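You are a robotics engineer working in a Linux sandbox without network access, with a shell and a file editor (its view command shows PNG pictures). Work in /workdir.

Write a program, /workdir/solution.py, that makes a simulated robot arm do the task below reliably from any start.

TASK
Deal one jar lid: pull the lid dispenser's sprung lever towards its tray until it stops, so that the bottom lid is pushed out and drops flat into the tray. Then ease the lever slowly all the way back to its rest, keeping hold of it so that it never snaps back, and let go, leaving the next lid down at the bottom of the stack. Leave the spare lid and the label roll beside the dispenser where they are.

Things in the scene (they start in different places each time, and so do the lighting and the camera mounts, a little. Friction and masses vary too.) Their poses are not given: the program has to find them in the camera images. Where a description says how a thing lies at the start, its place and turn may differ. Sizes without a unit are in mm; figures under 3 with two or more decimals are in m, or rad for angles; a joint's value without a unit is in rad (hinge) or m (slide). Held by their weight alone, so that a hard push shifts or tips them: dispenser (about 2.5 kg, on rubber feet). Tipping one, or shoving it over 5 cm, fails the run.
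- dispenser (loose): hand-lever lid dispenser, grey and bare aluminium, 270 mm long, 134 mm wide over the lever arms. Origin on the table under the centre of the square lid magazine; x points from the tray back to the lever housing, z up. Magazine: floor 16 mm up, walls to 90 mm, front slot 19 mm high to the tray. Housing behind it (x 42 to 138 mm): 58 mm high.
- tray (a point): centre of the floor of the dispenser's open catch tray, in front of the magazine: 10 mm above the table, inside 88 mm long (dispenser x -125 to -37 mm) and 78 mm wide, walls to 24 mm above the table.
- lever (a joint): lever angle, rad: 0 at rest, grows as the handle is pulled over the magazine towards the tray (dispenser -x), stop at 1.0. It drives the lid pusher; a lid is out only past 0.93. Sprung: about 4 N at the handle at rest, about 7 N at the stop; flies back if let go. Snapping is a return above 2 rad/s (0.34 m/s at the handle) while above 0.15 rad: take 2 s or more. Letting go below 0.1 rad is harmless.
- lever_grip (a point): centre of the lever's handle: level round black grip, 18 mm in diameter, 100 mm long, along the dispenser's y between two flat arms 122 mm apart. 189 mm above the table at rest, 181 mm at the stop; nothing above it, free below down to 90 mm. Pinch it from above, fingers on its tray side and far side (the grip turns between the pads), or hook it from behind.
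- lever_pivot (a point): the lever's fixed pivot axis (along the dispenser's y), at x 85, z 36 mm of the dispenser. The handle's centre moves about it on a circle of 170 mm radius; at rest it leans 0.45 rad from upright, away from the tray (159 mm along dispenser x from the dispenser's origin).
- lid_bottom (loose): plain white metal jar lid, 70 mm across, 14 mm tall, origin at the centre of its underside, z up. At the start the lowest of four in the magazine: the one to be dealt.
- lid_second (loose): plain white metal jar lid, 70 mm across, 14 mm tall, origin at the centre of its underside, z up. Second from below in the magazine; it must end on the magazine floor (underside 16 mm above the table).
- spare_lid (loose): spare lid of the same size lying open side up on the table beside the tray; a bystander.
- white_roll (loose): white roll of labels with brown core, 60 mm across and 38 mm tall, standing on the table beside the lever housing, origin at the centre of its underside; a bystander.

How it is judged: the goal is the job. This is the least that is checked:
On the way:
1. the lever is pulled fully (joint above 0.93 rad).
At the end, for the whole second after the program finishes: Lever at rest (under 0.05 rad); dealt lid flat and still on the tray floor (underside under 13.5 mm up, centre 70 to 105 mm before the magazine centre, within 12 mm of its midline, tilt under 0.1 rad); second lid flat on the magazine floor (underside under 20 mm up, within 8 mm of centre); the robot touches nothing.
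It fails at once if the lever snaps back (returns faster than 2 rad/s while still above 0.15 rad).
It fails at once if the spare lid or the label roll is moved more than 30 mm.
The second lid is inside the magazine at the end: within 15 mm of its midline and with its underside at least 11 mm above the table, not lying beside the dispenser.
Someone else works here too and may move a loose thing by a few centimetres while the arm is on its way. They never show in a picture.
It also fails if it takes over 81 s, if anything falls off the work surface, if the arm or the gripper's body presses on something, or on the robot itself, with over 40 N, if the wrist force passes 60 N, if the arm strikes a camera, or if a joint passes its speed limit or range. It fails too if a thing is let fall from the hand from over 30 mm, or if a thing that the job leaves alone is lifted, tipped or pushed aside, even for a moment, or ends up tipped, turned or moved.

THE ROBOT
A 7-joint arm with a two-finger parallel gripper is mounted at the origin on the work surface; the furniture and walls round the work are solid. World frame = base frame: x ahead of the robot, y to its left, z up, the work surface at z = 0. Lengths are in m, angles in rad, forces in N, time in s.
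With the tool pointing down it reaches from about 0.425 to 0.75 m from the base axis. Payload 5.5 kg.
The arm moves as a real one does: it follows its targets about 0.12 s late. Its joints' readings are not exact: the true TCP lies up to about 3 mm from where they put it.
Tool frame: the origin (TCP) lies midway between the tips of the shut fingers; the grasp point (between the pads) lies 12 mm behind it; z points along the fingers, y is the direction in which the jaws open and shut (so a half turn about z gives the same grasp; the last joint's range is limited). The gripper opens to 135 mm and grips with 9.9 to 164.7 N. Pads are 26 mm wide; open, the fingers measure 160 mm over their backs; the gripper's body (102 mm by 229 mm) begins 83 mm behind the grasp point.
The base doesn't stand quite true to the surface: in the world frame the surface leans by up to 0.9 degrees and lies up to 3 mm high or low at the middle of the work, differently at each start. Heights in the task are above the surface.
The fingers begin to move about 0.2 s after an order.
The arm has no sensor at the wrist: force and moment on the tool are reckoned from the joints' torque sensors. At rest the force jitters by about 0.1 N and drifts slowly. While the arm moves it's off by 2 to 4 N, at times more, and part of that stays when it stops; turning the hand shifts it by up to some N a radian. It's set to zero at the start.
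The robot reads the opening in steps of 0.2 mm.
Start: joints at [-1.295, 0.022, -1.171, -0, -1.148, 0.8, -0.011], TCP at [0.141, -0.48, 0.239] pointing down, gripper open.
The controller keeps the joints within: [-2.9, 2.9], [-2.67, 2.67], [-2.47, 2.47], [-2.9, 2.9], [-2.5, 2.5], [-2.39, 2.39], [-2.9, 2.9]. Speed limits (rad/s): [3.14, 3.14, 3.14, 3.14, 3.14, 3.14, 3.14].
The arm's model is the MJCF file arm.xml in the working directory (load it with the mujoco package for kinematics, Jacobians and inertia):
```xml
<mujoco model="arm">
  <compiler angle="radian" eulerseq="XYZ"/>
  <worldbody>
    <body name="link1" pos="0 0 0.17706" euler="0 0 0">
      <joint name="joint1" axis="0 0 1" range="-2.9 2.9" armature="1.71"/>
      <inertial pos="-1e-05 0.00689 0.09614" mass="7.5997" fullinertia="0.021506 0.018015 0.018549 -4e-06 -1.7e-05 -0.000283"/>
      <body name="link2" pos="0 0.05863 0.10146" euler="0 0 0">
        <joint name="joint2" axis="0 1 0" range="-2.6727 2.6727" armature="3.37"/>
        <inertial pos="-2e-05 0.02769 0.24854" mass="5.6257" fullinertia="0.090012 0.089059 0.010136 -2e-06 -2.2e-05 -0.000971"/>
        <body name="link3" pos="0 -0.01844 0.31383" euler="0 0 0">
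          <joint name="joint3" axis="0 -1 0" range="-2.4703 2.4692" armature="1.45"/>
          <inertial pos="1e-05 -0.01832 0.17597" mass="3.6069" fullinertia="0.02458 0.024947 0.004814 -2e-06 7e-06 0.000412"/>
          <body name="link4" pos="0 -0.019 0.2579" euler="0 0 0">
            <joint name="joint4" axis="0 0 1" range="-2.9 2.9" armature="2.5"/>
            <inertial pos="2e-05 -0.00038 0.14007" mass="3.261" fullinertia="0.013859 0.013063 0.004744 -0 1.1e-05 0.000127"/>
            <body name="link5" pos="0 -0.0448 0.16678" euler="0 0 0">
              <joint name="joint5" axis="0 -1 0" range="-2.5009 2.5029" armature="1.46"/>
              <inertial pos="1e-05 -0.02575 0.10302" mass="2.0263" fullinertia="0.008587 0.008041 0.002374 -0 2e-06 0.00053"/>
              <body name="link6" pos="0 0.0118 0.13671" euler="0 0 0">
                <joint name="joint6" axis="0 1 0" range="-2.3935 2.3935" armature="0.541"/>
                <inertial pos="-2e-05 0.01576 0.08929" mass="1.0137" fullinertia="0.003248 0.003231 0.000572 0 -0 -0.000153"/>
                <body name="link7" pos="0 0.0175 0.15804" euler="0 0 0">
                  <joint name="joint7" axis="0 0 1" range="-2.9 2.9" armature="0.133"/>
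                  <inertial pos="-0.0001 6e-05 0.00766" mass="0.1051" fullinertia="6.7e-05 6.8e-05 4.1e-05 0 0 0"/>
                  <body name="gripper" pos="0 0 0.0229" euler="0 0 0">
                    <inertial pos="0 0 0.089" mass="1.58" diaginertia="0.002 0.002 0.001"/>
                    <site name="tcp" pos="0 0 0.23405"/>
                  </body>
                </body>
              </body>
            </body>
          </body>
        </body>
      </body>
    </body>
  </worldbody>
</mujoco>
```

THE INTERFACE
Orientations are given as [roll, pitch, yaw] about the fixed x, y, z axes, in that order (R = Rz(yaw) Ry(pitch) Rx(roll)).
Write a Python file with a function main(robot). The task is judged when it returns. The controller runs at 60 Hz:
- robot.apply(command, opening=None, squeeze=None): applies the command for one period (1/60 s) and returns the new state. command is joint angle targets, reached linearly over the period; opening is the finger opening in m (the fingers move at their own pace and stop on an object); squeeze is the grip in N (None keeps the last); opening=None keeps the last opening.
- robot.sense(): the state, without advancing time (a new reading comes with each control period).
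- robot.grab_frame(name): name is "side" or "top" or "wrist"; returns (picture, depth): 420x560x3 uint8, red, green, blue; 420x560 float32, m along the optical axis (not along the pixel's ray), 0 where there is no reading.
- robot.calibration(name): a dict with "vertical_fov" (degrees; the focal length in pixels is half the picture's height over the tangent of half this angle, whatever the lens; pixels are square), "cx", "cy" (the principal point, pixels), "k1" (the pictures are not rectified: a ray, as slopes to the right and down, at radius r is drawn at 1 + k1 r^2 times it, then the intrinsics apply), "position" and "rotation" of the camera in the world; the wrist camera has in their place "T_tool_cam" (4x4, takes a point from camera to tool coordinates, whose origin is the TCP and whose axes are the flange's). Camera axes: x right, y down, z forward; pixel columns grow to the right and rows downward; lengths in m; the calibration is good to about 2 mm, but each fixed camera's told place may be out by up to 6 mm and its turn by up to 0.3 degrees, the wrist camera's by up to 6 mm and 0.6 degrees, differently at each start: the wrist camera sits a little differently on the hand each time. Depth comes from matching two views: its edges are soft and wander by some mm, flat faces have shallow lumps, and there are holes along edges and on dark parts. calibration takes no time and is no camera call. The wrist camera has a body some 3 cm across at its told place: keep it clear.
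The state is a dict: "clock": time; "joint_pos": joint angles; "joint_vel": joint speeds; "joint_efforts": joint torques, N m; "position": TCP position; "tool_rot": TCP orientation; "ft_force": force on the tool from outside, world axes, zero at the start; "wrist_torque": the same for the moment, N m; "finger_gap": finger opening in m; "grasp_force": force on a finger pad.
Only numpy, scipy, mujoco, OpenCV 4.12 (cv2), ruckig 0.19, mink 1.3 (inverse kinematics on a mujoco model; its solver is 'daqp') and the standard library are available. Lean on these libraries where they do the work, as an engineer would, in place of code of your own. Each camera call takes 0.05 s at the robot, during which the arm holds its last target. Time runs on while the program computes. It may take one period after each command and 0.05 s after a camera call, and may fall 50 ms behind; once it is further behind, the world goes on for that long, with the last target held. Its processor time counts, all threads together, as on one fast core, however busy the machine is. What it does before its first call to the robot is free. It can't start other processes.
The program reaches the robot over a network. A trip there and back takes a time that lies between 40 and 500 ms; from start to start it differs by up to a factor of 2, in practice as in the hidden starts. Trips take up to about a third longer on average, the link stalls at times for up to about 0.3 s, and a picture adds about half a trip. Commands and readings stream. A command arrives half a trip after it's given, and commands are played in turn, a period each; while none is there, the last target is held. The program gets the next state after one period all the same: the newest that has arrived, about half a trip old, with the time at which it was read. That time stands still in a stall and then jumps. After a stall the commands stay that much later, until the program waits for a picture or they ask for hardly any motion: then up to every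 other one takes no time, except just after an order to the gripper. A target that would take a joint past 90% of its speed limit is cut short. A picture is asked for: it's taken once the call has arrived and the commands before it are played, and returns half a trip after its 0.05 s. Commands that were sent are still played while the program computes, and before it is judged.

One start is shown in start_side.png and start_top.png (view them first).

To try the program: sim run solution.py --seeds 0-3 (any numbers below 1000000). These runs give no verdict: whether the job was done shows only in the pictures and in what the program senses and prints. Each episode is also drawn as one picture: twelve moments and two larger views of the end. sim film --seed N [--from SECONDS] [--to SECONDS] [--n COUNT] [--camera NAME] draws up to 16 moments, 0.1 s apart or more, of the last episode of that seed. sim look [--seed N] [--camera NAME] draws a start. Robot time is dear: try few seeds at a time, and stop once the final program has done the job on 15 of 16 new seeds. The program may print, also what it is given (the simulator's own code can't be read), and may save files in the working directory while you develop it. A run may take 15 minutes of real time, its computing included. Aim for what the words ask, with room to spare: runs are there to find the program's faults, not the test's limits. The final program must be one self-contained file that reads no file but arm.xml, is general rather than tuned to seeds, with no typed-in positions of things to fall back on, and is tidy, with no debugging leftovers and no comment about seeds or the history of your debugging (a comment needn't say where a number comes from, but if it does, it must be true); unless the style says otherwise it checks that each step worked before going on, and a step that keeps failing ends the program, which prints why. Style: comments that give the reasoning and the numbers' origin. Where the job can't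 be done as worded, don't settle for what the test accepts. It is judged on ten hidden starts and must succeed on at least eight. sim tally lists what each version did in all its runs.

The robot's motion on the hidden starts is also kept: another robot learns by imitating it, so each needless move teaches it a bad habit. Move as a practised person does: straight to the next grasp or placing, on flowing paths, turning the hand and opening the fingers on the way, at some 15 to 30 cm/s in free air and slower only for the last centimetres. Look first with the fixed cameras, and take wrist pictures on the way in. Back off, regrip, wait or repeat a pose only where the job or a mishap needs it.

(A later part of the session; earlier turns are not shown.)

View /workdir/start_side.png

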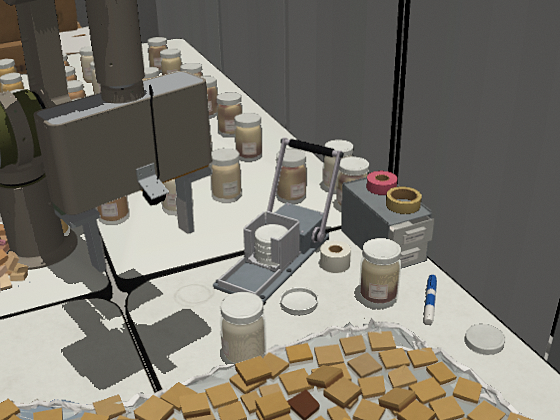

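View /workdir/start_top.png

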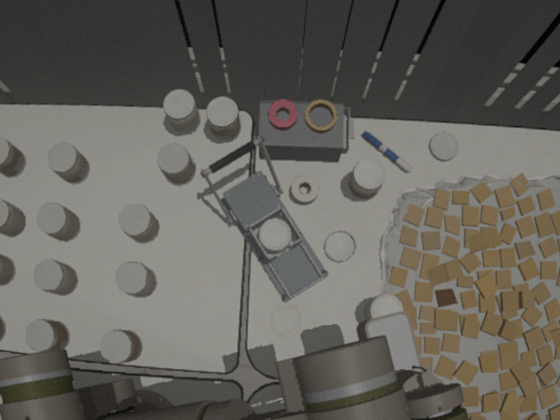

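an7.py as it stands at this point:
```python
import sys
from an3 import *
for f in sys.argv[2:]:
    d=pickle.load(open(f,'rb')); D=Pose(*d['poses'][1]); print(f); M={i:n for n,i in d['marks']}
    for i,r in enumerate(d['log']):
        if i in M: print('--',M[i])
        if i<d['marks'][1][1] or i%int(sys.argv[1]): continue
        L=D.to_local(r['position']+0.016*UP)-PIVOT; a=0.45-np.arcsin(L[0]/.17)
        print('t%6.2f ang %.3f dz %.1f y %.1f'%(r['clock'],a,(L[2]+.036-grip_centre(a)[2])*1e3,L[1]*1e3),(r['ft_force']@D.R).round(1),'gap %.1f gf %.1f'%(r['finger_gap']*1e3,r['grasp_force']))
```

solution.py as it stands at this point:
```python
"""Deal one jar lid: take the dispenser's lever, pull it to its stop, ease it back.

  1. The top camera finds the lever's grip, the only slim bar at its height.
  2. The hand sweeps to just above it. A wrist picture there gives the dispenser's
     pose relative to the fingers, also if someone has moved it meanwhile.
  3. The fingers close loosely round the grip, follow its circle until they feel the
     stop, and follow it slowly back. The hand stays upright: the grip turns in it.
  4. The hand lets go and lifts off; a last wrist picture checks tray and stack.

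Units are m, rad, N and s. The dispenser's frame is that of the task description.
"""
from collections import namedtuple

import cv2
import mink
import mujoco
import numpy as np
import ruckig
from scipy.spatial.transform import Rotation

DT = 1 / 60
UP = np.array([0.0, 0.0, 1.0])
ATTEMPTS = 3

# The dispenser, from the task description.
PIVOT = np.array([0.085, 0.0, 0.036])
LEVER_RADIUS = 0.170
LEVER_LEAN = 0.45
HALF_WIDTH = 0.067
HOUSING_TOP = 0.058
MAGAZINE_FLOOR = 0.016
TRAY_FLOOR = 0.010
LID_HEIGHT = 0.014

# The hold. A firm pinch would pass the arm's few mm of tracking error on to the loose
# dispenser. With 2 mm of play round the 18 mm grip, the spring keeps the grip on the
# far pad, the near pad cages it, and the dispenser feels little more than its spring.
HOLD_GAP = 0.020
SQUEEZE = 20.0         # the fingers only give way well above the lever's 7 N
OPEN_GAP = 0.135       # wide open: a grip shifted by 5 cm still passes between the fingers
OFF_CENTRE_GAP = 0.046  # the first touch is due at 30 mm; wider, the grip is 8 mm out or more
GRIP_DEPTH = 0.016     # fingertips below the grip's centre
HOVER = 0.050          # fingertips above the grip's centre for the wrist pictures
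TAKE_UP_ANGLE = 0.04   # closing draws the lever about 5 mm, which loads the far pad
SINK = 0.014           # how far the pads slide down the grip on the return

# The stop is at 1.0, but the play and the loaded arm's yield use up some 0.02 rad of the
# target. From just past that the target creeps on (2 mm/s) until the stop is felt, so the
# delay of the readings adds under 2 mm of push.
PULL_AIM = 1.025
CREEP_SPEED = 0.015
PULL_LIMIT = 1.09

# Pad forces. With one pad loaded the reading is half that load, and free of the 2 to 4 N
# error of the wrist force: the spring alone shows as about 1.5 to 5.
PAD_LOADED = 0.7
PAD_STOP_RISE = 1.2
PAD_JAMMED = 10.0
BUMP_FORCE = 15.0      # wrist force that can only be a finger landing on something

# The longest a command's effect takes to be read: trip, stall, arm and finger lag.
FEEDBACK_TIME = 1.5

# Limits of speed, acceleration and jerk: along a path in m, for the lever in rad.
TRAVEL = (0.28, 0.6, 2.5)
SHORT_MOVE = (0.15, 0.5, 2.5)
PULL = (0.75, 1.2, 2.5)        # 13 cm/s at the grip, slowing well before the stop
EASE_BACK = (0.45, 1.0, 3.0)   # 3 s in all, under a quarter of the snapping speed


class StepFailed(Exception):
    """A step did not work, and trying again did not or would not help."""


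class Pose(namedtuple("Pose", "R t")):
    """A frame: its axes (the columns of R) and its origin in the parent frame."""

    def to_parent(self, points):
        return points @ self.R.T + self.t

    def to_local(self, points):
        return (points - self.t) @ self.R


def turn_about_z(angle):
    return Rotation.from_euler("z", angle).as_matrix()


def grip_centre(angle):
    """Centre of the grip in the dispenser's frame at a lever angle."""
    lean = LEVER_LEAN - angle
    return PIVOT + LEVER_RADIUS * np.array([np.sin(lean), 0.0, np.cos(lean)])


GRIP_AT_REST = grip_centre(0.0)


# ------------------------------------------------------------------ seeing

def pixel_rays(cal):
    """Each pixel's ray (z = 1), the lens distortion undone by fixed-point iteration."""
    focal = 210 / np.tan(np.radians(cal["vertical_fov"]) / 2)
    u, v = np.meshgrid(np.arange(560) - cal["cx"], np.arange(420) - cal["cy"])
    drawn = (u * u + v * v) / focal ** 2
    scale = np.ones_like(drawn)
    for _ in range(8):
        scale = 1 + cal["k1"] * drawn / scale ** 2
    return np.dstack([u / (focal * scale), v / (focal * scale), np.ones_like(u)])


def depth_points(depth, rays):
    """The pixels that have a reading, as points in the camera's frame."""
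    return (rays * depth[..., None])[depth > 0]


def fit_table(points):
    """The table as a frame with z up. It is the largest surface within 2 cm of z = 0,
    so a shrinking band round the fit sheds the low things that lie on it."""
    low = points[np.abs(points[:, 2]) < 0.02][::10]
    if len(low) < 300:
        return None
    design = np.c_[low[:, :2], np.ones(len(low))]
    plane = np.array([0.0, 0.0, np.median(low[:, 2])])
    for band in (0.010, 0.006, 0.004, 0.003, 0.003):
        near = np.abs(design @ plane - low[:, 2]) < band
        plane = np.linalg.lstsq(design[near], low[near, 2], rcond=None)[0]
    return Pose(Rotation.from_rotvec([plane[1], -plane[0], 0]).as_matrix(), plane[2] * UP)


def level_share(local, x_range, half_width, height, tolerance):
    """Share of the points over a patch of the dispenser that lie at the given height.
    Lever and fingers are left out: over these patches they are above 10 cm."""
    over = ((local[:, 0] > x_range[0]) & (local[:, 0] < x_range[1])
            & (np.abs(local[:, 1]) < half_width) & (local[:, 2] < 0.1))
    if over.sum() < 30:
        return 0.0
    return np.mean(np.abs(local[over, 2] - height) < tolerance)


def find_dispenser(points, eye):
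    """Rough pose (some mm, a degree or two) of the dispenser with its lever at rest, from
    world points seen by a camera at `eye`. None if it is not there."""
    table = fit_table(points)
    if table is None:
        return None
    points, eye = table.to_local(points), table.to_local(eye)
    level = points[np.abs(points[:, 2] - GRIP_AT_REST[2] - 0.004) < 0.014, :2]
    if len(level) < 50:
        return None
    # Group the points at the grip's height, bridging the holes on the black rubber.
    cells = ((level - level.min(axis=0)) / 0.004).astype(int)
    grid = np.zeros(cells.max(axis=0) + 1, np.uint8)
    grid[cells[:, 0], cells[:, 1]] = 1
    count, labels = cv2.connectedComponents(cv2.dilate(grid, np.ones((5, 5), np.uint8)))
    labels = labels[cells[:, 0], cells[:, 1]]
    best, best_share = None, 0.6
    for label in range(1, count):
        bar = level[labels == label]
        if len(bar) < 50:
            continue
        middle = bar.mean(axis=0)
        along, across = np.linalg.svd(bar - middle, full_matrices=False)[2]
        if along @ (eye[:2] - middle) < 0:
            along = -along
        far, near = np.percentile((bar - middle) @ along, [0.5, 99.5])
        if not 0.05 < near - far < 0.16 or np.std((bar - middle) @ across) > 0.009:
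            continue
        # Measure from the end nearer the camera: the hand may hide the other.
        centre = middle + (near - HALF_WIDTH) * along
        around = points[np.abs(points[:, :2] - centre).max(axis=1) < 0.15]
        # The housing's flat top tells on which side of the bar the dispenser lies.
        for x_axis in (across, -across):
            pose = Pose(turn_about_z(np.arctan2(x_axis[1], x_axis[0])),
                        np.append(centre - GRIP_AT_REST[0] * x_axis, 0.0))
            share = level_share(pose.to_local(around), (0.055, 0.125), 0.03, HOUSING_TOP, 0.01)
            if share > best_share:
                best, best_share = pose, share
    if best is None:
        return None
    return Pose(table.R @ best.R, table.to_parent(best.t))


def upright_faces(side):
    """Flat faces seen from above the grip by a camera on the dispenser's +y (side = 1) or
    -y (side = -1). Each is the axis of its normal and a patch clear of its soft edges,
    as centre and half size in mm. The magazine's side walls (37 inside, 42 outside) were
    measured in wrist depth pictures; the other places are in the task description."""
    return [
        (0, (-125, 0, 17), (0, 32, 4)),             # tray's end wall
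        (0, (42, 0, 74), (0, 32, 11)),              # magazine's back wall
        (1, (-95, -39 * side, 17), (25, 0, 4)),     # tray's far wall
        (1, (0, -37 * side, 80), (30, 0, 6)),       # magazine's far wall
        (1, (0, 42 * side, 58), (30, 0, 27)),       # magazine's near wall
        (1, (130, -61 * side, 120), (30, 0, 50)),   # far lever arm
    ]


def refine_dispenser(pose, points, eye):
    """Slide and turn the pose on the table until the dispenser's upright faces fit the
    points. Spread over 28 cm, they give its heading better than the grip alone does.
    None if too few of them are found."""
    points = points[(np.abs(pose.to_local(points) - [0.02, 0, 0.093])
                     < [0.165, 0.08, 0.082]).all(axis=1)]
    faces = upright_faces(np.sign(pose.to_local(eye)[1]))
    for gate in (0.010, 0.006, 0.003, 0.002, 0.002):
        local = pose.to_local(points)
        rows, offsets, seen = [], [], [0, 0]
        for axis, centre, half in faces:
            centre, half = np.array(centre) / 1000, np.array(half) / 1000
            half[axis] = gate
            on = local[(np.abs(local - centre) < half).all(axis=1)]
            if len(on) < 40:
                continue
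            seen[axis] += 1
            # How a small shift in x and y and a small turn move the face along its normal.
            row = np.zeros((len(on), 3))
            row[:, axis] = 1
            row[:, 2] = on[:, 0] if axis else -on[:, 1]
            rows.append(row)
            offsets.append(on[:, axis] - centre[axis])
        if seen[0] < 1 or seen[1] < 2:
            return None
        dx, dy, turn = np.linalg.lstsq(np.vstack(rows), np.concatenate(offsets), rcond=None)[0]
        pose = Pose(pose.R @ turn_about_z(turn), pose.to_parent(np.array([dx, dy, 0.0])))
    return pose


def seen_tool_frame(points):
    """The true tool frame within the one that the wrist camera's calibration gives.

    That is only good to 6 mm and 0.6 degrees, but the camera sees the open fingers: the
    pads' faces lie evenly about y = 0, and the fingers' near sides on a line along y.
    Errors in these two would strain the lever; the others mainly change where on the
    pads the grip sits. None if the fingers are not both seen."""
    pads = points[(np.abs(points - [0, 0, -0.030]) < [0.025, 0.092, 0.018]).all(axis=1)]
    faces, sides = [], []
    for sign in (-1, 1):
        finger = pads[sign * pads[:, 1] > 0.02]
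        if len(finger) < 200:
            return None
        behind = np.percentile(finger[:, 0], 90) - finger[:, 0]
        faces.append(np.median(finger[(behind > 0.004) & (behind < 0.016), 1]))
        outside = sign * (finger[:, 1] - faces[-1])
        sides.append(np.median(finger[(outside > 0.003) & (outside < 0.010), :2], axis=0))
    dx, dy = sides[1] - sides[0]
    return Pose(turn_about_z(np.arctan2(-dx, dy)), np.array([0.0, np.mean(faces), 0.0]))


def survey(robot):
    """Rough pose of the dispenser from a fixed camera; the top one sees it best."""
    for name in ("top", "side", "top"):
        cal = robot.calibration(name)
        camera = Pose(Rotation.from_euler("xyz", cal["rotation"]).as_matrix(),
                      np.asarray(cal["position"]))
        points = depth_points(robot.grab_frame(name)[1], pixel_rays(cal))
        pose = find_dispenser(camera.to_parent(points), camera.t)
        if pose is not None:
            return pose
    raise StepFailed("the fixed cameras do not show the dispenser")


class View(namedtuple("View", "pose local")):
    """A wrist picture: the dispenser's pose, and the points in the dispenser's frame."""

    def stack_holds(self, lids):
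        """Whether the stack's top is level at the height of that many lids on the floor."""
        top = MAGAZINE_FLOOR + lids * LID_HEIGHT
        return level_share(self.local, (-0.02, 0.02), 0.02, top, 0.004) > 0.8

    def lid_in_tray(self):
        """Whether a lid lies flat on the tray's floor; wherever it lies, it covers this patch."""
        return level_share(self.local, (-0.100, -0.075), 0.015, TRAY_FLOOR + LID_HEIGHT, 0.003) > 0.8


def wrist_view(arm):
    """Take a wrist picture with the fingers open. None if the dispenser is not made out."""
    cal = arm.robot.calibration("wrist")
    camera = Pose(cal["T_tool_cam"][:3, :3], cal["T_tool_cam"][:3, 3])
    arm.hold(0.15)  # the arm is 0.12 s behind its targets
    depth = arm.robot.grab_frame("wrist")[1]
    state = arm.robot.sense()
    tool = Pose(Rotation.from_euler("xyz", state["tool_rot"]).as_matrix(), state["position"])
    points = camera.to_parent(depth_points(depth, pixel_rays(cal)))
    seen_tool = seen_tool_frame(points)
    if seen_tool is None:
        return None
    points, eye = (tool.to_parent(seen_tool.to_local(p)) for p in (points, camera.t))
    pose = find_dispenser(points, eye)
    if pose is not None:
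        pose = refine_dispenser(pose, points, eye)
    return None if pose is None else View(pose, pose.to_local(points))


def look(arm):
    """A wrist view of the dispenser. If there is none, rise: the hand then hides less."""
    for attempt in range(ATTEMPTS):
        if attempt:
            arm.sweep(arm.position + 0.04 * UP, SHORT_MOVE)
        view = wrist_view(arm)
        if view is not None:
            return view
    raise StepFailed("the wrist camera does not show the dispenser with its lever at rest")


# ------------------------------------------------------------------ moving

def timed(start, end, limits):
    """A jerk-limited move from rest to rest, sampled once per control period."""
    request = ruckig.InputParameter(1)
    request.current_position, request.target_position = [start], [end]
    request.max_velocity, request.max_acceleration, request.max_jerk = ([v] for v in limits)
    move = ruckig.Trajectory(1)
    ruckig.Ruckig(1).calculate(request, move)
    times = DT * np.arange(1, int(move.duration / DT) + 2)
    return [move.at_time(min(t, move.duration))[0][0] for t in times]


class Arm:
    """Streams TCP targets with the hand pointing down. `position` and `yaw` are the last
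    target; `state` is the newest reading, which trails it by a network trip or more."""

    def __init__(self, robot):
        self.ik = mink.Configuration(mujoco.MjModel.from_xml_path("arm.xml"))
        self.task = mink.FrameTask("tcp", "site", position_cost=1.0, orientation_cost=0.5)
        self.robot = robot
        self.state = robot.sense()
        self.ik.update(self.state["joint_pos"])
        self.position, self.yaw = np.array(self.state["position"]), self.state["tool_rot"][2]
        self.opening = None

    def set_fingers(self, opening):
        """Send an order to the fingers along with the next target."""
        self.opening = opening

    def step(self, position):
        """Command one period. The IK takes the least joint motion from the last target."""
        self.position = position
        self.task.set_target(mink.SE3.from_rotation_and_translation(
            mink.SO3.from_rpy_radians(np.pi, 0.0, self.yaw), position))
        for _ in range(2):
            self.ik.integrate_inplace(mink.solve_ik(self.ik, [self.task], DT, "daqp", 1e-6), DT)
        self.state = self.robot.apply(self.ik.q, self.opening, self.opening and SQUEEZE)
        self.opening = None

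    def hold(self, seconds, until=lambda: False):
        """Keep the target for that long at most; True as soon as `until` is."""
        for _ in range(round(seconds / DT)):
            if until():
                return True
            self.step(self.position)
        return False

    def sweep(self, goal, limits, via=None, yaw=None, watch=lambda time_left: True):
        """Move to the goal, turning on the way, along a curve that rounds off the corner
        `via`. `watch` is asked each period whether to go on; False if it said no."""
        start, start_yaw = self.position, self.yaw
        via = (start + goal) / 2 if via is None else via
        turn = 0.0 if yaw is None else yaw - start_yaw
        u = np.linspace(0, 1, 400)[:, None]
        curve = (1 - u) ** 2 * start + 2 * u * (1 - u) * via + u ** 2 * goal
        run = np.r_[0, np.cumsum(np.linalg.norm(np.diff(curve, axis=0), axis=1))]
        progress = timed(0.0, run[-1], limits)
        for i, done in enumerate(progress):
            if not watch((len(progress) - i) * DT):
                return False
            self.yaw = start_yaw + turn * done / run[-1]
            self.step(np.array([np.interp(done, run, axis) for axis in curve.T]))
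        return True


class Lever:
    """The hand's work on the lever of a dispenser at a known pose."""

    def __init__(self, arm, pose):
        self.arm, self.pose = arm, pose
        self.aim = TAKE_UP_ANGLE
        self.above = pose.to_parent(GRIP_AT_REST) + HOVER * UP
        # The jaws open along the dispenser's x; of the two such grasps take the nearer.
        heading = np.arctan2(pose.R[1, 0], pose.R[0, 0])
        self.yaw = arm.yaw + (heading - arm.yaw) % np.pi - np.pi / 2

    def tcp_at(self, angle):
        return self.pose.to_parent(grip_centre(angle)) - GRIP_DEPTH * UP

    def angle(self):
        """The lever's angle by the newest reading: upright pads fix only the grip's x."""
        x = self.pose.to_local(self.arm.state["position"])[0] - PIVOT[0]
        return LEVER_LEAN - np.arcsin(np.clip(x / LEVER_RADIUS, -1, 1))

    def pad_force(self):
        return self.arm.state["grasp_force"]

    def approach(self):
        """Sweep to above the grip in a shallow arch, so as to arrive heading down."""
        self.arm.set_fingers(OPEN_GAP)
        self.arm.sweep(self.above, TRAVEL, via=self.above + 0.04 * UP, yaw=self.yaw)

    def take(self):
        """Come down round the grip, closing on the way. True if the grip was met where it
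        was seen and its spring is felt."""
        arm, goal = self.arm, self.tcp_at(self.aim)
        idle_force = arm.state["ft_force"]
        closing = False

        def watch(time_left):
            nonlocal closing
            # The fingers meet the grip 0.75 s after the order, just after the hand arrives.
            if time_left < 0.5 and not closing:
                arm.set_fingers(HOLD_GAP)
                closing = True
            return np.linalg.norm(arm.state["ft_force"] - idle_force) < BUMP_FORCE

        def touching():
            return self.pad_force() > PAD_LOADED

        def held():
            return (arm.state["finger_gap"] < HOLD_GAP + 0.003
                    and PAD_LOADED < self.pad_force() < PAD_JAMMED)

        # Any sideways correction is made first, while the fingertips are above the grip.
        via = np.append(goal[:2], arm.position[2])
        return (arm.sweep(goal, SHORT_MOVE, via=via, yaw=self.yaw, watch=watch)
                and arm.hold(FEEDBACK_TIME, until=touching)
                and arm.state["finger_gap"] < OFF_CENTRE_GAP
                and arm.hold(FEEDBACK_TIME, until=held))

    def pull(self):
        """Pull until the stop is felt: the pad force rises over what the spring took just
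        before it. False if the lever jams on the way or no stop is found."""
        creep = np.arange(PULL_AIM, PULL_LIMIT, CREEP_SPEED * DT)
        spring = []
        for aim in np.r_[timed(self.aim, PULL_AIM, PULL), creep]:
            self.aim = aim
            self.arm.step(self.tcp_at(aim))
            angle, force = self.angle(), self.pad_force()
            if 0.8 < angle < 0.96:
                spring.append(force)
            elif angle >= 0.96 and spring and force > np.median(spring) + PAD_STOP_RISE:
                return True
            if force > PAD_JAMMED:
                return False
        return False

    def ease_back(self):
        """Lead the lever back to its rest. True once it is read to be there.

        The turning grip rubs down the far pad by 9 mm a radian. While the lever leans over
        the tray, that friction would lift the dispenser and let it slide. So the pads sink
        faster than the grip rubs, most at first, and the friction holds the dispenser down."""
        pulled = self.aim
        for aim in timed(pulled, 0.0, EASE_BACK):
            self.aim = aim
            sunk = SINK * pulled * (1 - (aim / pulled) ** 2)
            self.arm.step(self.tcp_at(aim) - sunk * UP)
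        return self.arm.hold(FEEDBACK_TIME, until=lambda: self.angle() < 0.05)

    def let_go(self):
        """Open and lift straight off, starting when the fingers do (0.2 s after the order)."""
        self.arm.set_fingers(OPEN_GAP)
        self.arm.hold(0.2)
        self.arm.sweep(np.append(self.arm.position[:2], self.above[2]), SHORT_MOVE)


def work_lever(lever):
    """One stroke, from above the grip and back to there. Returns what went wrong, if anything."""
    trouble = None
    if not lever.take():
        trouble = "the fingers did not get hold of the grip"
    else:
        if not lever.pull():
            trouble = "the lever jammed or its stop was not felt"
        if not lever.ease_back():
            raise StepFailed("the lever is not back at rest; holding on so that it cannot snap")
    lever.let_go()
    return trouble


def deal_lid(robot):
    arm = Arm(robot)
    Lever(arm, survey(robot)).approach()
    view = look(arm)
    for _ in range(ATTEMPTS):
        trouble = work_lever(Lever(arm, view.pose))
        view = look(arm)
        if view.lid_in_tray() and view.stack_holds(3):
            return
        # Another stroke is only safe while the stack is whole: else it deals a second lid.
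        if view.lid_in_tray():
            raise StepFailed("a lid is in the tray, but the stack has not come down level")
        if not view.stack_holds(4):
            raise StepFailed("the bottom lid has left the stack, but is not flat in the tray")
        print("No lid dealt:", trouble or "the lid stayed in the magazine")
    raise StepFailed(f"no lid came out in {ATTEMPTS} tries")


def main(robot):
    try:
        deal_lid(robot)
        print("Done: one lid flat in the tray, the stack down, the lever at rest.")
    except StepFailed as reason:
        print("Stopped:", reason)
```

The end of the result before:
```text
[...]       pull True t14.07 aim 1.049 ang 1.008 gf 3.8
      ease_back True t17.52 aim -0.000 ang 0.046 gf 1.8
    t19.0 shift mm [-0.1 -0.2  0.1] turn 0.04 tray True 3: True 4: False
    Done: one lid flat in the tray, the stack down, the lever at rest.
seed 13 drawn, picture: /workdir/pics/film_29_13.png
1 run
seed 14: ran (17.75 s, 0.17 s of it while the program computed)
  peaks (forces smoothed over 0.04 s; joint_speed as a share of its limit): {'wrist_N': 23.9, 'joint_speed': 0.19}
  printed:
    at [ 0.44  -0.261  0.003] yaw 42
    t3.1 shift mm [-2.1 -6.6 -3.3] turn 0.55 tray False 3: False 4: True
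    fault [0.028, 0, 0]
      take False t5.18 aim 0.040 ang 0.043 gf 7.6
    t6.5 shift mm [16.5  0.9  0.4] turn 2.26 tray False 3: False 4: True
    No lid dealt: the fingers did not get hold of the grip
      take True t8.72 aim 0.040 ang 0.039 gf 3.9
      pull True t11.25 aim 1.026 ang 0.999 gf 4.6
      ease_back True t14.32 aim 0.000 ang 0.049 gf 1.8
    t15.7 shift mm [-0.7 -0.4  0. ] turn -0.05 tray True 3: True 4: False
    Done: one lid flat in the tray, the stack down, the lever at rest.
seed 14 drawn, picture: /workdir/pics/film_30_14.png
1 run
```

```bash
cd /workdir; python - <<'E'
s=open('/workdir/solution.py').read()
def rep(a,b):
    global s
    assert s.count(a)==1,a
    s=s.replace(a,b)
a=s.index("HOLD_GAP = "); b=s.index("# The stop is at 1.0")
s=s[:a]+'''HOLD_GAP = 0.020
SQUEEZE = 20.0          # the fingers only give way well above the lever's 7 N
OPEN_GAP = 0.135        # wide open: a grip shifted by 5 cm still passes between the fingers
RELEASE_GAP = 0.070     # clear of the grip, and wide enough for the camera to tell the pads apart
TAKE_UP_ANGLE = 0.04    # closing draws the lever about 5 mm, which loads the far pad ...
TOUCH_GAP = 0.030       # ... so the first touch is due at this opening
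OFF_CENTRE = 0.008      # an earlier touch means that the grip is not where it was seen
CLOSING_SPEED = 0.2     # of the opening, as measured on this gripper
FINGER_DELAY = 0.2
GRIP_DEPTH = 0.016      # fingertips below the grip's centre
HOVER = 0.050           # fingertips above the grip's centre for the wrist pictures
SINK = 0.014            # how far the pads slide down the grip on a full return

'''+s[b:]
rep("FEEDBACK_TIME = 1.5","FEEDBACK_TIME = 2.0")
rep("# The longest a command's effect takes to be read: trip, stall, arm and finger lag.","# How long to wait for a command's effect to be read: a slow trip (0.7 s), a stall (0.3 s)\n# and the fingers' delay and travel (0.8 s).")
rep('''        self.state = self.robot.apply(self.ik.q, self.opening, self.opening and SQUEEZE)
''','''        squeeze = None if self.opening is None else SQUEEZE
        self.state = self.robot.apply(self.ik.q, self.opening, squeeze)
''')
rep('''        closing = False

        def watch(time_left):
            nonlocal closing
            # The fingers meet the grip 0.75 s after the order, just after the hand arrives.
            if time_left < 0.5 and not closing:
''','''        # Ordered this early, the fingers' own delay has them touch just after the hand arrives.
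        lead = max((arm.state["finger_gap"] - TOUCH_GAP) / CLOSING_SPEED, DT)
        closing = False

        def watch(time_left):
            nonlocal closing
            if time_left <= lead and not closing:
''')
rep('''arm.state["finger_gap"] < OFF_CENTRE_GAP''','''arm.state["finger_gap"] < TOUCH_GAP + 2 * OFF_CENTRE''')
a=s.index("    def let_go(self):"); b=s.index("def main(robot)")
s=s[:a]+'''    def let_go(self):
        """With the lever at rest: open, and lift off as soon as the fingers move."""
        self.arm.set_fingers(RELEASE_GAP)
        self.arm.hold(FINGER_DELAY)
        self.lift()

    def back_out(self):
        """After a failed take a finger may have drawn the lever. Opening lets it down at about
        0.6 rad/s, so the hand only lifts once the fingers are wide open."""
        self.arm.set_fingers(OPEN_GAP)
        self.arm.hold(FEEDBACK_TIME)
        self.lift()

    def lift(self):
        self.arm.sweep(np.append(self.arm.position[:2], self.above[2]), SHORT_MOVE)


def work_lever(lever):
    """One stroke, from above the grip and back to there."""
    if not lever.take():
        print("The fingers did not get a proper hold of the grip.")
        lever.back_out()
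        return
    if not lever.pull():
        print("The lever jammed, or its stop was not felt.")
    if not lever.ease_back():
        raise StepFailed("the lever is not back at rest; holding on so that it cannot snap")
    lever.let_go()


def deal_lid(robot):
    """Do the job. Returns how far the last stroke shifted the dispenser."""
    arm = Arm(robot)
    Lever(arm, survey(robot)).approach()
    view = look(arm)
    for _ in range(ATTEMPTS):
        pose = view.pose
        work_lever(Lever(arm, pose))
        view = look(arm)
        if view.lid_in_tray() and view.stack_holds(3):
            return np.linalg.norm(view.pose.t[:2] - pose.t[:2])
        # Another stroke is only safe while the stack is whole: else it deals a second lid.
        if view.lid_in_tray():
            raise StepFailed("a lid is in the tray, but the stack has not come down level")
        if not view.stack_holds(4):
            raise StepFailed("the bottom lid has left the stack, but is not flat in the tray")
        print("No lid has come out.")
    raise StepFailed(f"no lid came out in {ATTEMPTS} tries")


'''+'''def main(robot):
    try:
        shift = deal_lid(robot)
    except StepFailed as reason:
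        print("Stopped:", reason)
    else:
        print("Done: one lid flat in the tray, the stack down, the lever at rest;",
              f"the dispenser shifted {1000 * shift:.1f} mm.")
'''
open('/workdir/solution.py','w').write(s)
E
awk 'length>100{print FILENAME": "FNR}' solution.py; sim run solution.py --seeds 100-103
```

```text
solution.py: 277
seed 100: ran (16.82 s)
  peaks (forces smoothed over 0.04 s; joint_speed as a share of its limit): {'wrist_N': 15.02, 'joint_speed': 0.27}
  printed:
    Done: one lid flat in the tray, the stack down, the lever at rest; the dispenser shifted 0.5 mm.
seed 101: ran (14.94 s, 0.12 s of it while the program computed)
  peaks (forces smoothed over 0.04 s; joint_speed as a share of its limit): {'wrist_N': 25.57, 'joint_speed': 0.19}
  printed:
    Done: one lid flat in the tray, the stack down, the lever at rest; the dispenser shifted 0.4 mm.
seed 102: ran (17.38 s, 0.05 s of it while the program computed)
  peaks (forces smoothed over 0.04 s; joint_speed as a share of its limit): {'wrist_N': 17.33, 'joint_speed': 0.22}
  printed:
    Done: one lid flat in the tray, the stack down, the lever at rest; the dispenser shifted 1.1 mm.
seed 103: ran (14.3 s)
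  peaks (forces smoothed over 0.04 s; joint_speed as a share of its limit): {'wrist_N': 22.12, 'joint_speed': 0.19}
  printed:
    Done: one lid flat in the tray, the stack down, the lever at rest; the dispenser shifted 1.3 mm.
seed 100 drawn, picture: /workdir/pics/film_34_100.png
seed 101 drawn, picture: /workdir/pics/film_34_101.png
seed 102 drawn, picture: /workdir/pics/film_34_102.png
seed 103 drawn, picture: /workdir/pics/film_34_103.png
4 run
```

View /workdir/pics/film_34_101.png

```bash
cd /workdir; sim film --seed 101 --from 3.2 --to 9.2 --n 16 --camera wrist; sed -n 265,460p solution.py
```

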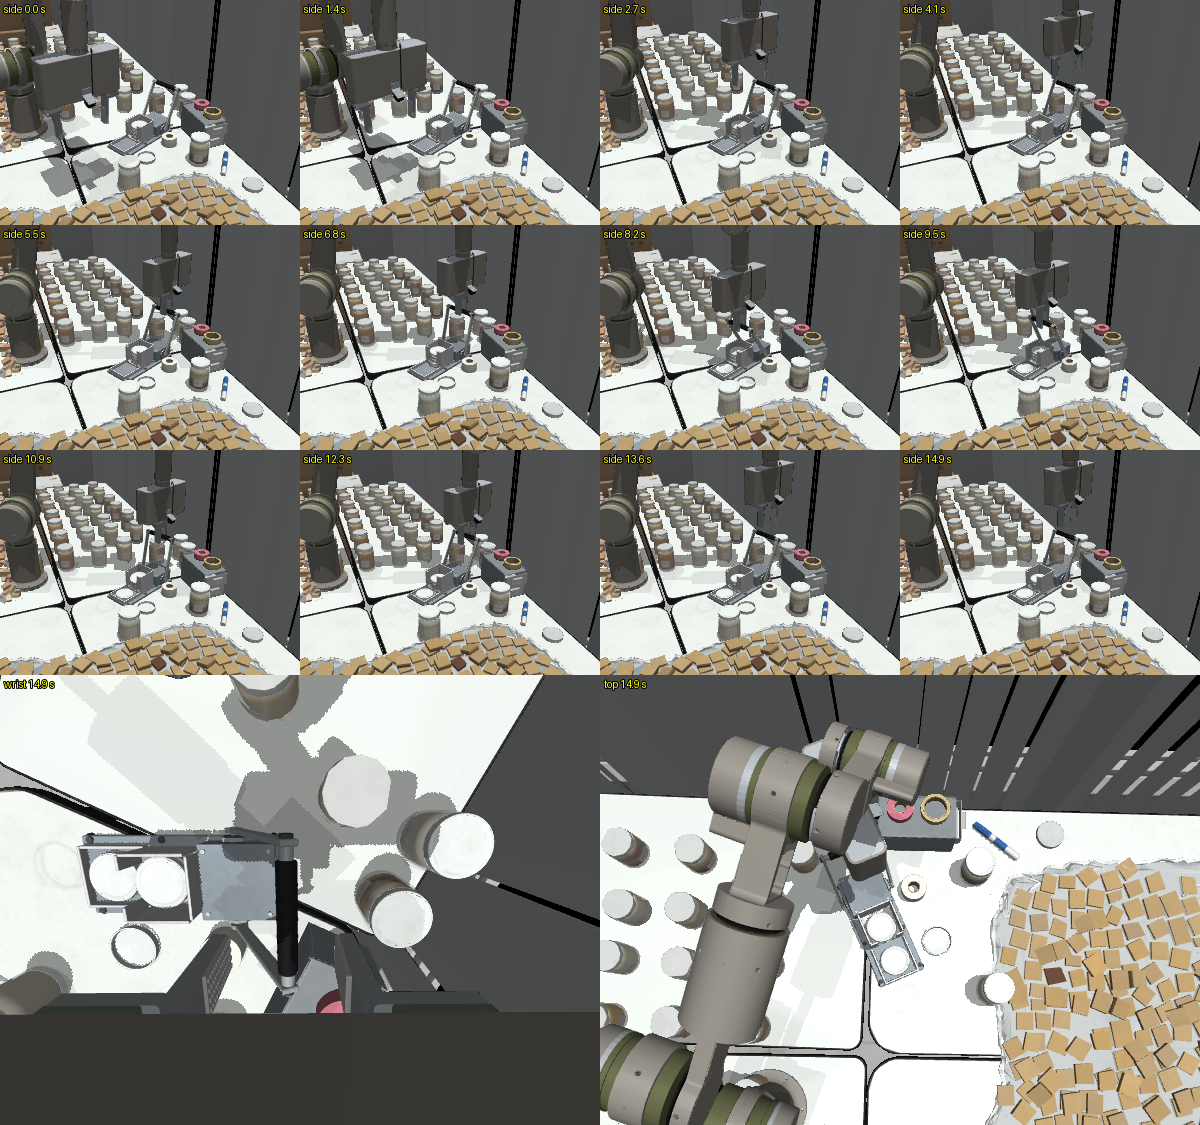

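```text
picture: /workdir/pics/part_0_101.png


class View(namedtuple("View", "pose local")):
    """A wrist picture: the dispenser's pose, and the points in the dispenser's frame."""

    def stack_holds(self, lids):
        """Whether the stack's top is level at the height of that many lids on the floor."""
        top = MAGAZINE_FLOOR + lids * LID_HEIGHT
        return level_share(self.local, (-0.02, 0.02), 0.02, top, 0.004) > 0.8

    def lid_in_tray(self):
        """Whether a lid lies flat on the tray's floor; wherever it lies, it covers this patch."""
        return level_share(self.local, (-0.100, -0.075), 0.015, TRAY_FLOOR + LID_HEIGHT, 0.003) > 0.8


def wrist_view(arm):
    """Take a wrist picture with the fingers open. None if the dispenser is not made out."""
    cal = arm.robot.calibration("wrist")
    camera = Pose(cal["T_tool_cam"][:3, :3], cal["T_tool_cam"][:3, 3])
    arm.hold(0.15)  # the arm is 0.12 s behind its targets
    depth = arm.robot.grab_frame("wrist")[1]
    state = arm.robot.sense()
    tool = Pose(Rotation.from_euler("xyz", state["tool_rot"]).as_matrix(), state["position"])
    points = camera.to_parent(depth_points(depth, pixel_rays(cal)))
    seen_tool = seen_tool_frame(points)
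    if seen_tool is None:
        return None
    points, eye = (tool.to_parent(seen_tool.to_local(p)) for p in (points, camera.t))
    pose = find_dispenser(points, eye)
    if pose is not None:
        pose = refine_dispenser(pose, points, eye)
    return None if pose is None else View(pose, pose.to_local(points))


def look(arm):
    """A wrist view of the dispenser. If there is none, rise: the hand then hides less."""
    for attempt in range(ATTEMPTS):
        if attempt:
            arm.sweep(arm.position + 0.04 * UP, SHORT_MOVE)
        view = wrist_view(arm)
        if view is not None:
            return view
    raise StepFailed("the wrist camera does not show the dispenser with its lever at rest")


# ------------------------------------------------------------------ moving

def timed(start, end, limits):
    """A jerk-limited move from rest to rest, sampled once per control period."""
    request = ruckig.InputParameter(1)
    request.current_position, request.target_position = [start], [end]
    request.max_velocity, request.max_acceleration, request.max_jerk = ([v] for v in limits)
    move = ruckig.Trajectory(1)
    ruckig.Ruckig(1).calculate(request, move)
    times = DT * np.arange(1, int(move.duration / DT) + 2)
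    return [move.at_time(min(t, move.duration))[0][0] for t in times]


class Arm:
    """Streams TCP targets with the hand pointing down. `position` and `yaw` are the last
    target; `state` is the newest reading, which trails it by a network trip or more."""

    def __init__(self, robot):
        self.ik = mink.Configuration(mujoco.MjModel.from_xml_path("arm.xml"))
        self.task = mink.FrameTask("tcp", "site", position_cost=1.0, orientation_cost=0.5)
        self.robot = robot
        self.state = robot.sense()
        self.ik.update(self.state["joint_pos"])
        self.position, self.yaw = np.array(self.state["position"]), self.state["tool_rot"][2]
        self.opening = None

    def set_fingers(self, opening):
        """Send an order to the fingers along with the next target."""
        self.opening = opening

    def step(self, position):
        """Command one period. The IK takes the least joint motion from the last target."""
        self.position = position
        self.task.set_target(mink.SE3.from_rotation_and_translation(
            mink.SO3.from_rpy_radians(np.pi, 0.0, self.yaw), position))
        for _ in range(2):
            self.ik.integrate_inplace(mink.solve_ik(self.ik, [self.task], DT, "daqp", 1e-6), DT)
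        squeeze = None if self.opening is None else SQUEEZE
        self.state = self.robot.apply(self.ik.q, self.opening, squeeze)
        self.opening = None

    def hold(self, seconds, until=lambda: False):
        """Keep the target for that long at most; True as soon as `until` is."""
        for _ in range(round(seconds / DT)):
            if until():
                return True
            self.step(self.position)
        return False

    def sweep(self, goal, limits, via=None, yaw=None, watch=lambda time_left: True):
        """Move to the goal, turning on the way, along a curve that rounds off the corner
        `via`. `watch` is asked each period whether to go on; False if it said no."""
        start, start_yaw = self.position, self.yaw
        via = (start + goal) / 2 if via is None else via
        turn = 0.0 if yaw is None else yaw - start_yaw
        u = np.linspace(0, 1, 400)[:, None]
        curve = (1 - u) ** 2 * start + 2 * u * (1 - u) * via + u ** 2 * goal
        run = np.r_[0, np.cumsum(np.linalg.norm(np.diff(curve, axis=0), axis=1))]
        progress = timed(0.0, run[-1], limits)
        for i, done in enumerate(progress):
            if not watch((len(progress) - i) * DT):
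                return False
            self.yaw = start_yaw + turn * done / run[-1]
            self.step(np.array([np.interp(done, run, axis) for axis in curve.T]))
        return True


class Lever:
    """The hand's work on the lever of a dispenser at a known pose."""

    def __init__(self, arm, pose):
        self.arm, self.pose = arm, pose
        self.aim = TAKE_UP_ANGLE
        self.above = pose.to_parent(GRIP_AT_REST) + HOVER * UP
        # The jaws open along the dispenser's x; of the two such grasps take the nearer.
        heading = np.arctan2(pose.R[1, 0], pose.R[0, 0])
        self.yaw = arm.yaw + (heading - arm.yaw) % np.pi - np.pi / 2

    def tcp_at(self, angle):
        return self.pose.to_parent(grip_centre(angle)) - GRIP_DEPTH * UP

    def angle(self):
        """The lever's angle by the newest reading: upright pads fix only the grip's x."""
        x = self.pose.to_local(self.arm.state["position"])[0] - PIVOT[0]
        return LEVER_LEAN - np.arcsin(np.clip(x / LEVER_RADIUS, -1, 1))

    def pad_force(self):
        return self.arm.state["grasp_force"]

    def approach(self):
        """Sweep to above the grip in a shallow arch, so as to arrive heading down."""
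        self.arm.set_fingers(OPEN_GAP)
        self.arm.sweep(self.above, TRAVEL, via=self.above + 0.04 * UP, yaw=self.yaw)

    def take(self):
        """Come down round the grip, closing on the way. True if the grip was met where it
        was seen and its spring is felt."""
        arm, goal = self.arm, self.tcp_at(self.aim)
        idle_force = arm.state["ft_force"]
        # Ordered this early, the fingers' own delay has them touch just after the hand arrives.
        lead = max((arm.state["finger_gap"] - TOUCH_GAP) / CLOSING_SPEED, DT)
        closing = False

        def watch(time_left):
            nonlocal closing
            if time_left <= lead and not closing:
                arm.set_fingers(HOLD_GAP)
                closing = True
            return np.linalg.norm(arm.state["ft_force"] - idle_force) < BUMP_FORCE

        def touching():
            return self.pad_force() > PAD_LOADED

        def held():
            return (arm.state["finger_gap"] < HOLD_GAP + 0.003
                    and PAD_LOADED < self.pad_force() < PAD_JAMMED)

        # Any sideways correction is made first, while the fingertips are above the grip.
        via = np.append(goal[:2], arm.position[2])
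        return (arm.sweep(goal, SHORT_MOVE, via=via, yaw=self.yaw, watch=watch)
                and arm.hold(FEEDBACK_TIME, until=touching)
                and arm.state["finger_gap"] < TOUCH_GAP + 2 * OFF_CENTRE
                and arm.hold(FEEDBACK_TIME, until=held))

    def pull(self):
        """Pull until the stop is felt: the pad force rises over what the spring took just
        before it. False if the lever jams on the way or no stop is found."""
        creep = np.arange(PULL_AIM, PULL_LIMIT, CREEP_SPEED * DT)
        spring = []
        for aim in np.r_[timed(self.aim, PULL_AIM, PULL), creep]:
            self.aim = aim
            self.arm.step(self.tcp_at(aim))
            angle, force = self.angle(), self.pad_force()
            if 0.8 < angle < 0.96:
                spring.append(force)
            elif angle >= 0.96 and spring and force > np.median(spring) + PAD_STOP_RISE:
                return True
            if force > PAD_JAMMED:
                return False
        return False

    def ease_back(self):
        """Lead the lever back to its rest. True once it is read to be there.

        The turning grip rubs down the far pad by 9 mm a radian. While the lever leans over
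        the tray, that friction would lift the dispenser and let it slide. So the pads sink
        faster than the grip rubs, most at first, and the friction holds the dispenser down."""
        pulled = self.aim
        for aim in timed(pulled, 0.0, EASE_BACK):
            self.aim = aim
            sunk = SINK * pulled * (1 - (aim / pulled) ** 2)
```

View /workdir/pics/part_0_101.png

```bash
cd /workdir; rm -f data/s_*; cat solution.py wrap.py > dev.py; sim run dev.py --seeds 101; python an7.py 5 data/s_* | awk '/-- take/{p=1} /-- let_go/{p=0} p' | head -90
```

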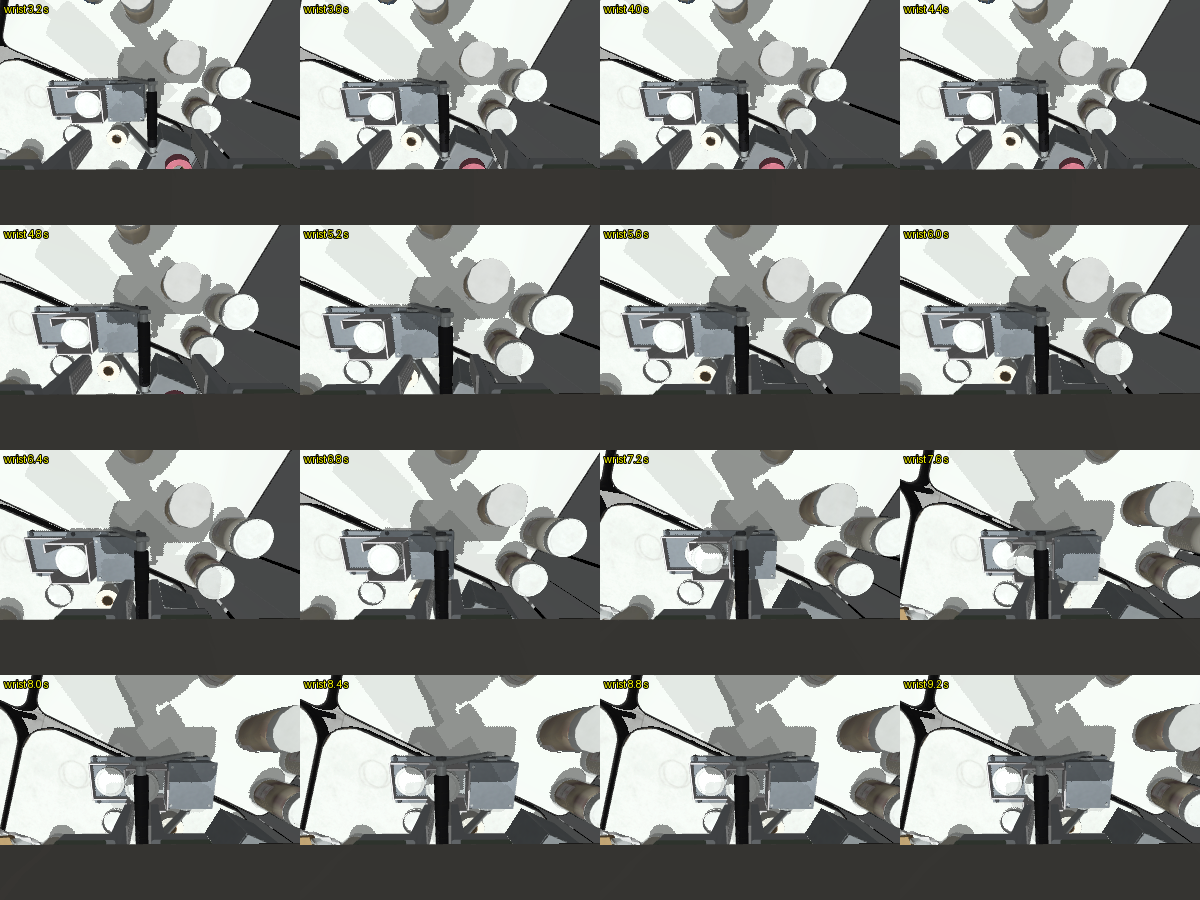

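```text
seed 101: ran (14.95 s, 0.13 s of it while the program computed)
  peaks (forces smoothed over 0.04 s; joint_speed as a share of its limit): {'wrist_N': 25.57, 'joint_speed': 0.19}
  printed:
    at [ 0.416 -0.242 -0.002] yaw 24
    t3.2 shift mm [-0.3 -2.3  0.9] turn 0.78 tray False 3: False 4: True
      take True t5.50 aim 0.040 ang 0.033 gf 4.7
      pull True t8.08 aim 1.027 ang 1.007 gf 5.5
      ease_back True t11.43 aim 0.000 ang 0.048 gf 1.8
    t12.9 shift mm [-0.1  0.5  0.4] turn 0.11 tray True 3: True 4: False
    Done: one lid flat in the tray, the stack down, the lever at rest; the dispenser shifted 0.4 mm.
seed 101 drawn, picture: /workdir/pics/film_35_101.png
1 run
-- take
t  3.83 ang -0.001 dz 66.3 y 2.2 [ 0.6 -0.1  2. ] gap 135.0 gf 0.0
t  3.92 ang -0.004 dz 66.4 y 1.8 [0.6 0.2 1.7] gap 135.0 gf 0.0
t  3.97 ang -0.006 dz 66.5 y 1.5 [0.4 0.3 1.6] gap 135.0 gf 0.0
t  4.10 ang -0.007 dz 66.6 y 1.4 [0.2 0.5 1.5] gap 135.0 gf 0.0
t  4.17 ang -0.008 dz 66.6 y 1.3 [0.2 0.4 1.7] gap 135.0 gf 0.0
t  4.28 ang -0.008 dz 66.6 y 1.2 [0.1 0.4 1.8] gap 135.0 gf 0.0
t  4.38 ang -0.008 dz 66.5 y 1.2 [0.1 0.6 2.3] gap 135.0 gf 0.0
t  4.46 ang -0.006 dz 65.1 y 1.5 [0.3 0.1 1.8] gap 135.0 gf 0.0
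t  4.53 ang -0.005 dz 61.8 y 1.7 [0.  1.4 2.2] gap 135.0 gf 0.0
t  4.61 ang -0.003 dz 55.6 y 1.9 [1.2 0.4 0.4] gap 135.0 gf 0.0
t  4.70 ang 0.004 dz 46.6 y 1.1 [0.4 1.1 1.8] gap 135.0 gf 0.0
t  4.78 ang 0.011 dz 37.9 y 0.3 [-0.2  0.6  2.3] gap 135.0 gf 0.0
t  4.86 ang 0.019 dz 26.9 y 0.3 [-1.4  2.3  0.2] gap 135.0 gf 0.0
t  4.96 ang 0.026 dz 14.5 y 0.3 [-0.3  1.8 -0.5] gap 125.5 gf 0.0
t  5.02 ang 0.030 dz 8.7 y 0.3 [-1.2  2.4 -0.2] gap 114.7 gf 0.0
t  5.10 ang 0.035 dz 3.2 y 0.3 [-1.5  1.2  0.5] gap 98.3 gf 0.0
t  5.19 ang 0.037 dz 0.6 y 0.2 [-0.6 -0.4  1. ] gap 79.7 gf 0.0
t  5.24 ang 0.038 dz 0.2 y 0.1 [-0.8 -0.5  1.3] gap 69.7 gf 0.0
t  5.33 ang 0.038 dz 0.2 y -0.1 [-0.8 -0.6  1.8] gap 52.9 gf 0.0
t  5.45 ang 0.035 dz 0.6 y -0.4 [12.7  1.6 14.5] gap 27.9 gf 5.9
-- pull
t  5.53 ang 0.031 dz 1.3 y -1.0 [6.9 1.2 9.4] gap 21.4 gf 4.5
t  5.62 ang 0.031 dz 1.5 y -1.0 [ 8.8  1.7 10.9] gap 20.3 gf 5.0
t  5.68 ang 0.031 dz 1.5 y -1.1 [ 8.7  1.8 10.8] gap 20.2 gf 5.0
t  5.78 ang 0.031 dz 1.5 y -1.1 [ 8.6  1.8 10.8] gap 20.2 gf 5.0
t  5.88 ang 0.031 dz 1.5 y -1.1 [ 8.7  1.8 10.8] gap 20.2 gf 5.0
t  5.95 ang 0.031 dz 1.6 y -1.1 [ 8.6  1.9 10.7] gap 20.2 gf 4.9
t  6.02 ang 0.031 dz 1.6 y -1.1 [ 8.3  1.9 10.2] gap 20.2 gf 4.8
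t  6.08 ang 0.031 dz 1.6 y -1.0 [7.3 1.8 8.3] gap 20.2 gf 4.3
t  6.17 ang 0.032 dz 1.8 y -1.0 [3.9 1.5 1.6] gap 20.2 gf 2.7
t  6.28 ang 0.040 dz 1.8 y -1.0 [5.2 0.1 3.5] gap 20.2 gf 3.4
t  6.38 ang 0.054 dz 1.9 y -1.0 [6.2 0.9 4.3] gap 20.2 gf 3.5
t  6.46 ang 0.072 dz 2.1 y -1.0 [7.5 1.7 6.4] gap 20.2 gf 4.0
t  6.54 ang 0.099 dz 2.3 y -1.1 [8.9 2.8 9.4] gap 20.2 gf 4.4
t  6.62 ang 0.131 dz 2.3 y -1.1 [8.4 1.9 7.5] gap 20.2 gf 4.1
t  6.69 ang 0.169 dz 2.2 y -1.3 [8.2 2.2 8.7] gap 20.2 gf 3.9
t  6.76 ang 0.209 dz 2.0 y -1.4 [8.1 1.6 8. ] gap 20.2 gf 3.8
t  6.88 ang 0.286 dz 1.7 y -1.6 [7.2 2.  6.5] gap 20.2 gf 3.5
t  6.95 ang 0.340 dz 1.6 y -1.6 [6.4 1.  7.5] gap 20.2 gf 3.4
t  7.03 ang 0.402 dz 1.3 y -1.6 [5.8 2.5 6.4] gap 20.2 gf 3.2
t  7.11 ang 0.458 dz 1.2 y -1.6 [5.4 2.4 6. ] gap 20.2 gf 3.0
t  7.17 ang 0.503 dz 1.1 y -1.5 [4.3 2.3 6.7] gap 20.2 gf 3.0
t  7.29 ang 0.597 dz 0.8 y -1.5 [3.8 2.7 4.8] gap 20.0 gf 2.8
t  7.37 ang 0.653 dz 0.7 y -1.5 [2.7 3.6 4.9] gap 20.0 gf 2.7
t  7.42 ang 0.696 dz 0.6 y -1.4 [4.4 2.4 4.7] gap 20.0 gf 2.7
t  7.51 ang 0.756 dz 0.5 y -1.4 [4.4 3.2 3.9] gap 20.0 gf 2.7
t  7.60 ang 0.817 dz 0.5 y -1.4 [2.7 2.6 4.3] gap 20.0 gf 2.6
t  7.70 ang 0.876 dz 0.3 y -1.2 [4.  1.6 4.4] gap 20.0 gf 2.6
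t  7.78 ang 0.920 dz 0.1 y -1.0 [4.3 1.2 5.3] gap 20.0 gf 2.5
t  7.87 ang 0.955 dz 0.0 y -0.8 [5.4 0.3 5.6] gap 20.0 gf 2.5
t  7.95 ang 0.982 dz -0.0 y -0.5 [5.1 0.4 5.7] gap 20.0 gf 2.5
t  7.99 ang 0.992 dz -0.0 y -0.5 [4.7 0.2 5.4] gap 20.0 gf 2.5
-- ease_back
t  8.10 ang 1.007 dz -0.0 y -0.6 [11.7  4.3 12.6] gap 20.2 gf 6.2
t  8.19 ang 1.009 dz 0.0 y -0.8 [16.1  6.5 15.2] gap 20.2 gf 8.3
t  8.27 ang 1.010 dz 0.0 y -0.8 [17.   6.9 15.9] gap 20.2 gf 8.7
t  8.35 ang 1.010 dz 0.0 y -0.9 [17.1  7.  16.3] gap 20.2 gf 8.8
t  8.43 ang 1.010 dz 0.0 y -0.9 [17.7  7.1 16.9] gap 20.2 gf 8.9
t  8.52 ang 1.011 dz 0.0 y -0.9 [18.2  7.4 17.6] gap 20.2 gf 9.2
t  8.59 ang 1.011 dz 0.0 y -0.9 [18.4  7.5 17.8] gap 20.2 gf 9.3
t  8.71 ang 1.011 dz 0.0 y -0.9 [18.4  7.4 17.7] gap 20.2 gf 9.3
t  8.79 ang 1.011 dz 0.0 y -0.9 [18.4  7.4 17.7] gap 20.2 gf 9.3
t  8.84 ang 1.011 dz 0.0 y -0.9 [18.4  7.5 17.7] gap 20.2 gf 9.3
t  8.84 ang 1.011 dz 0.0 y -0.9 [18.4  7.5 17.7] gap 20.2 gf 9.3
t  8.84 ang 1.011 dz 0.0 y -0.9 [18.4  7.5 17.7] gap 20.2 gf 9.3
t  9.12 ang 0.976 dz -0.9 y -1.1 [4.6 1.  6.3] gap 20.0 gf 2.3
t  9.21 ang 0.962 dz -1.0 y -1.1 [4.2 0.9 6.2] gap 20.0 gf 2.3
t  9.27 ang 0.960 dz -1.0 y -1.0 [3.9 0.5 5.7] gap 20.0 gf 2.4
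t  9.32 ang 0.959 dz -1.0 y -1.0 [3.  0.5 5. ] gap 20.0 gf 2.3
t  9.42 ang 0.940 dz -1.5 y -0.8 [3.4 1.2 5.7] gap 20.0 gf 2.2
t  9.53 ang 0.887 dz -3.1 y -0.5 [2.8 0.6 4.5] gap 20.0 gf 2.2
t  9.55 ang 0.879 dz -3.4 y -0.4 [3.2 0.6 5.1] gap 20.0 gf 2.2
t  9.63 ang 0.837 dz -4.6 y -0.2 [2.5 0.2 4.9] gap 20.0 gf 2.2
t  9.77 ang 0.772 dz -6.3 y -0.0 [2.5 1.2 5.2] gap 20.0 gf 2.2
t  9.85 ang 0.733 dz -7.2 y 0.1 [2.5 0.8 5.9] gap 20.0 gf 2.3
t  9.95 ang 0.688 dz -8.1 y 0.1 [ 2.8 -0.4  5.9] gap 20.0 gf 2.2
t 10.03 ang 0.650 dz -8.8 y 0.1 [ 3.2 -0.5  4.5] gap 20.0 gf 2.1
t 10.12 ang 0.609 dz -9.5 y 0.2 [ 2.8 -0.3  4.5] gap 20.0 gf 2.1
t 10.20 ang 0.575 dz -10.0 y 0.1 [ 3.1 -0.5  5.2] gap 20.0 gf 2.3
t 10.28 ang 0.541 dz -10.4 y 0.1 [5.3 0.3 5.7] gap 20.0 gf 2.4
t 10.31 ang 0.526 dz -10.6 y 0.1 [4.9 0.5 5.8] gap 20.0 gf 2.4
t 10.44 ang 0.466 dz -11.3 y 0.0 [ 3.4 -0.8  6.6] gap 20.0 gf 2.5
t 10.53 ang 0.424 dz -11.8 y -0.1 [3.7 0.1 6.1] gap 20.0 gf 2.5
t 10.62 ang 0.387 dz -12.1 y -0.1 [4.7 0.4 4.1] gap 20.0 gf 2.6
t 10.70 ang 0.349 dz -12.5 y -0.2 [ 4.4 -0.3  2.5] gap 20.0 gf 2.7
t 10.77 ang 0.319 dz -12.8 y -0.2 [ 5.2 -1.2  2.9] gap 20.0 gf 2.7
t 10.82 ang 0.292 dz -13.1 y -0.2 [ 5.1 -1.6  2. ] gap 20.0 gf 2.7
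t 10.95 ang 0.236 dz -13.6 y -0.3 [ 4.6 -1.8  0.8] gap 20.0 gf 2.5
t 11.02 ang 0.206 dz -13.9 y -0.3 [ 3.7 -2.1 -0.3] gap 20.0 gf 2.4
```

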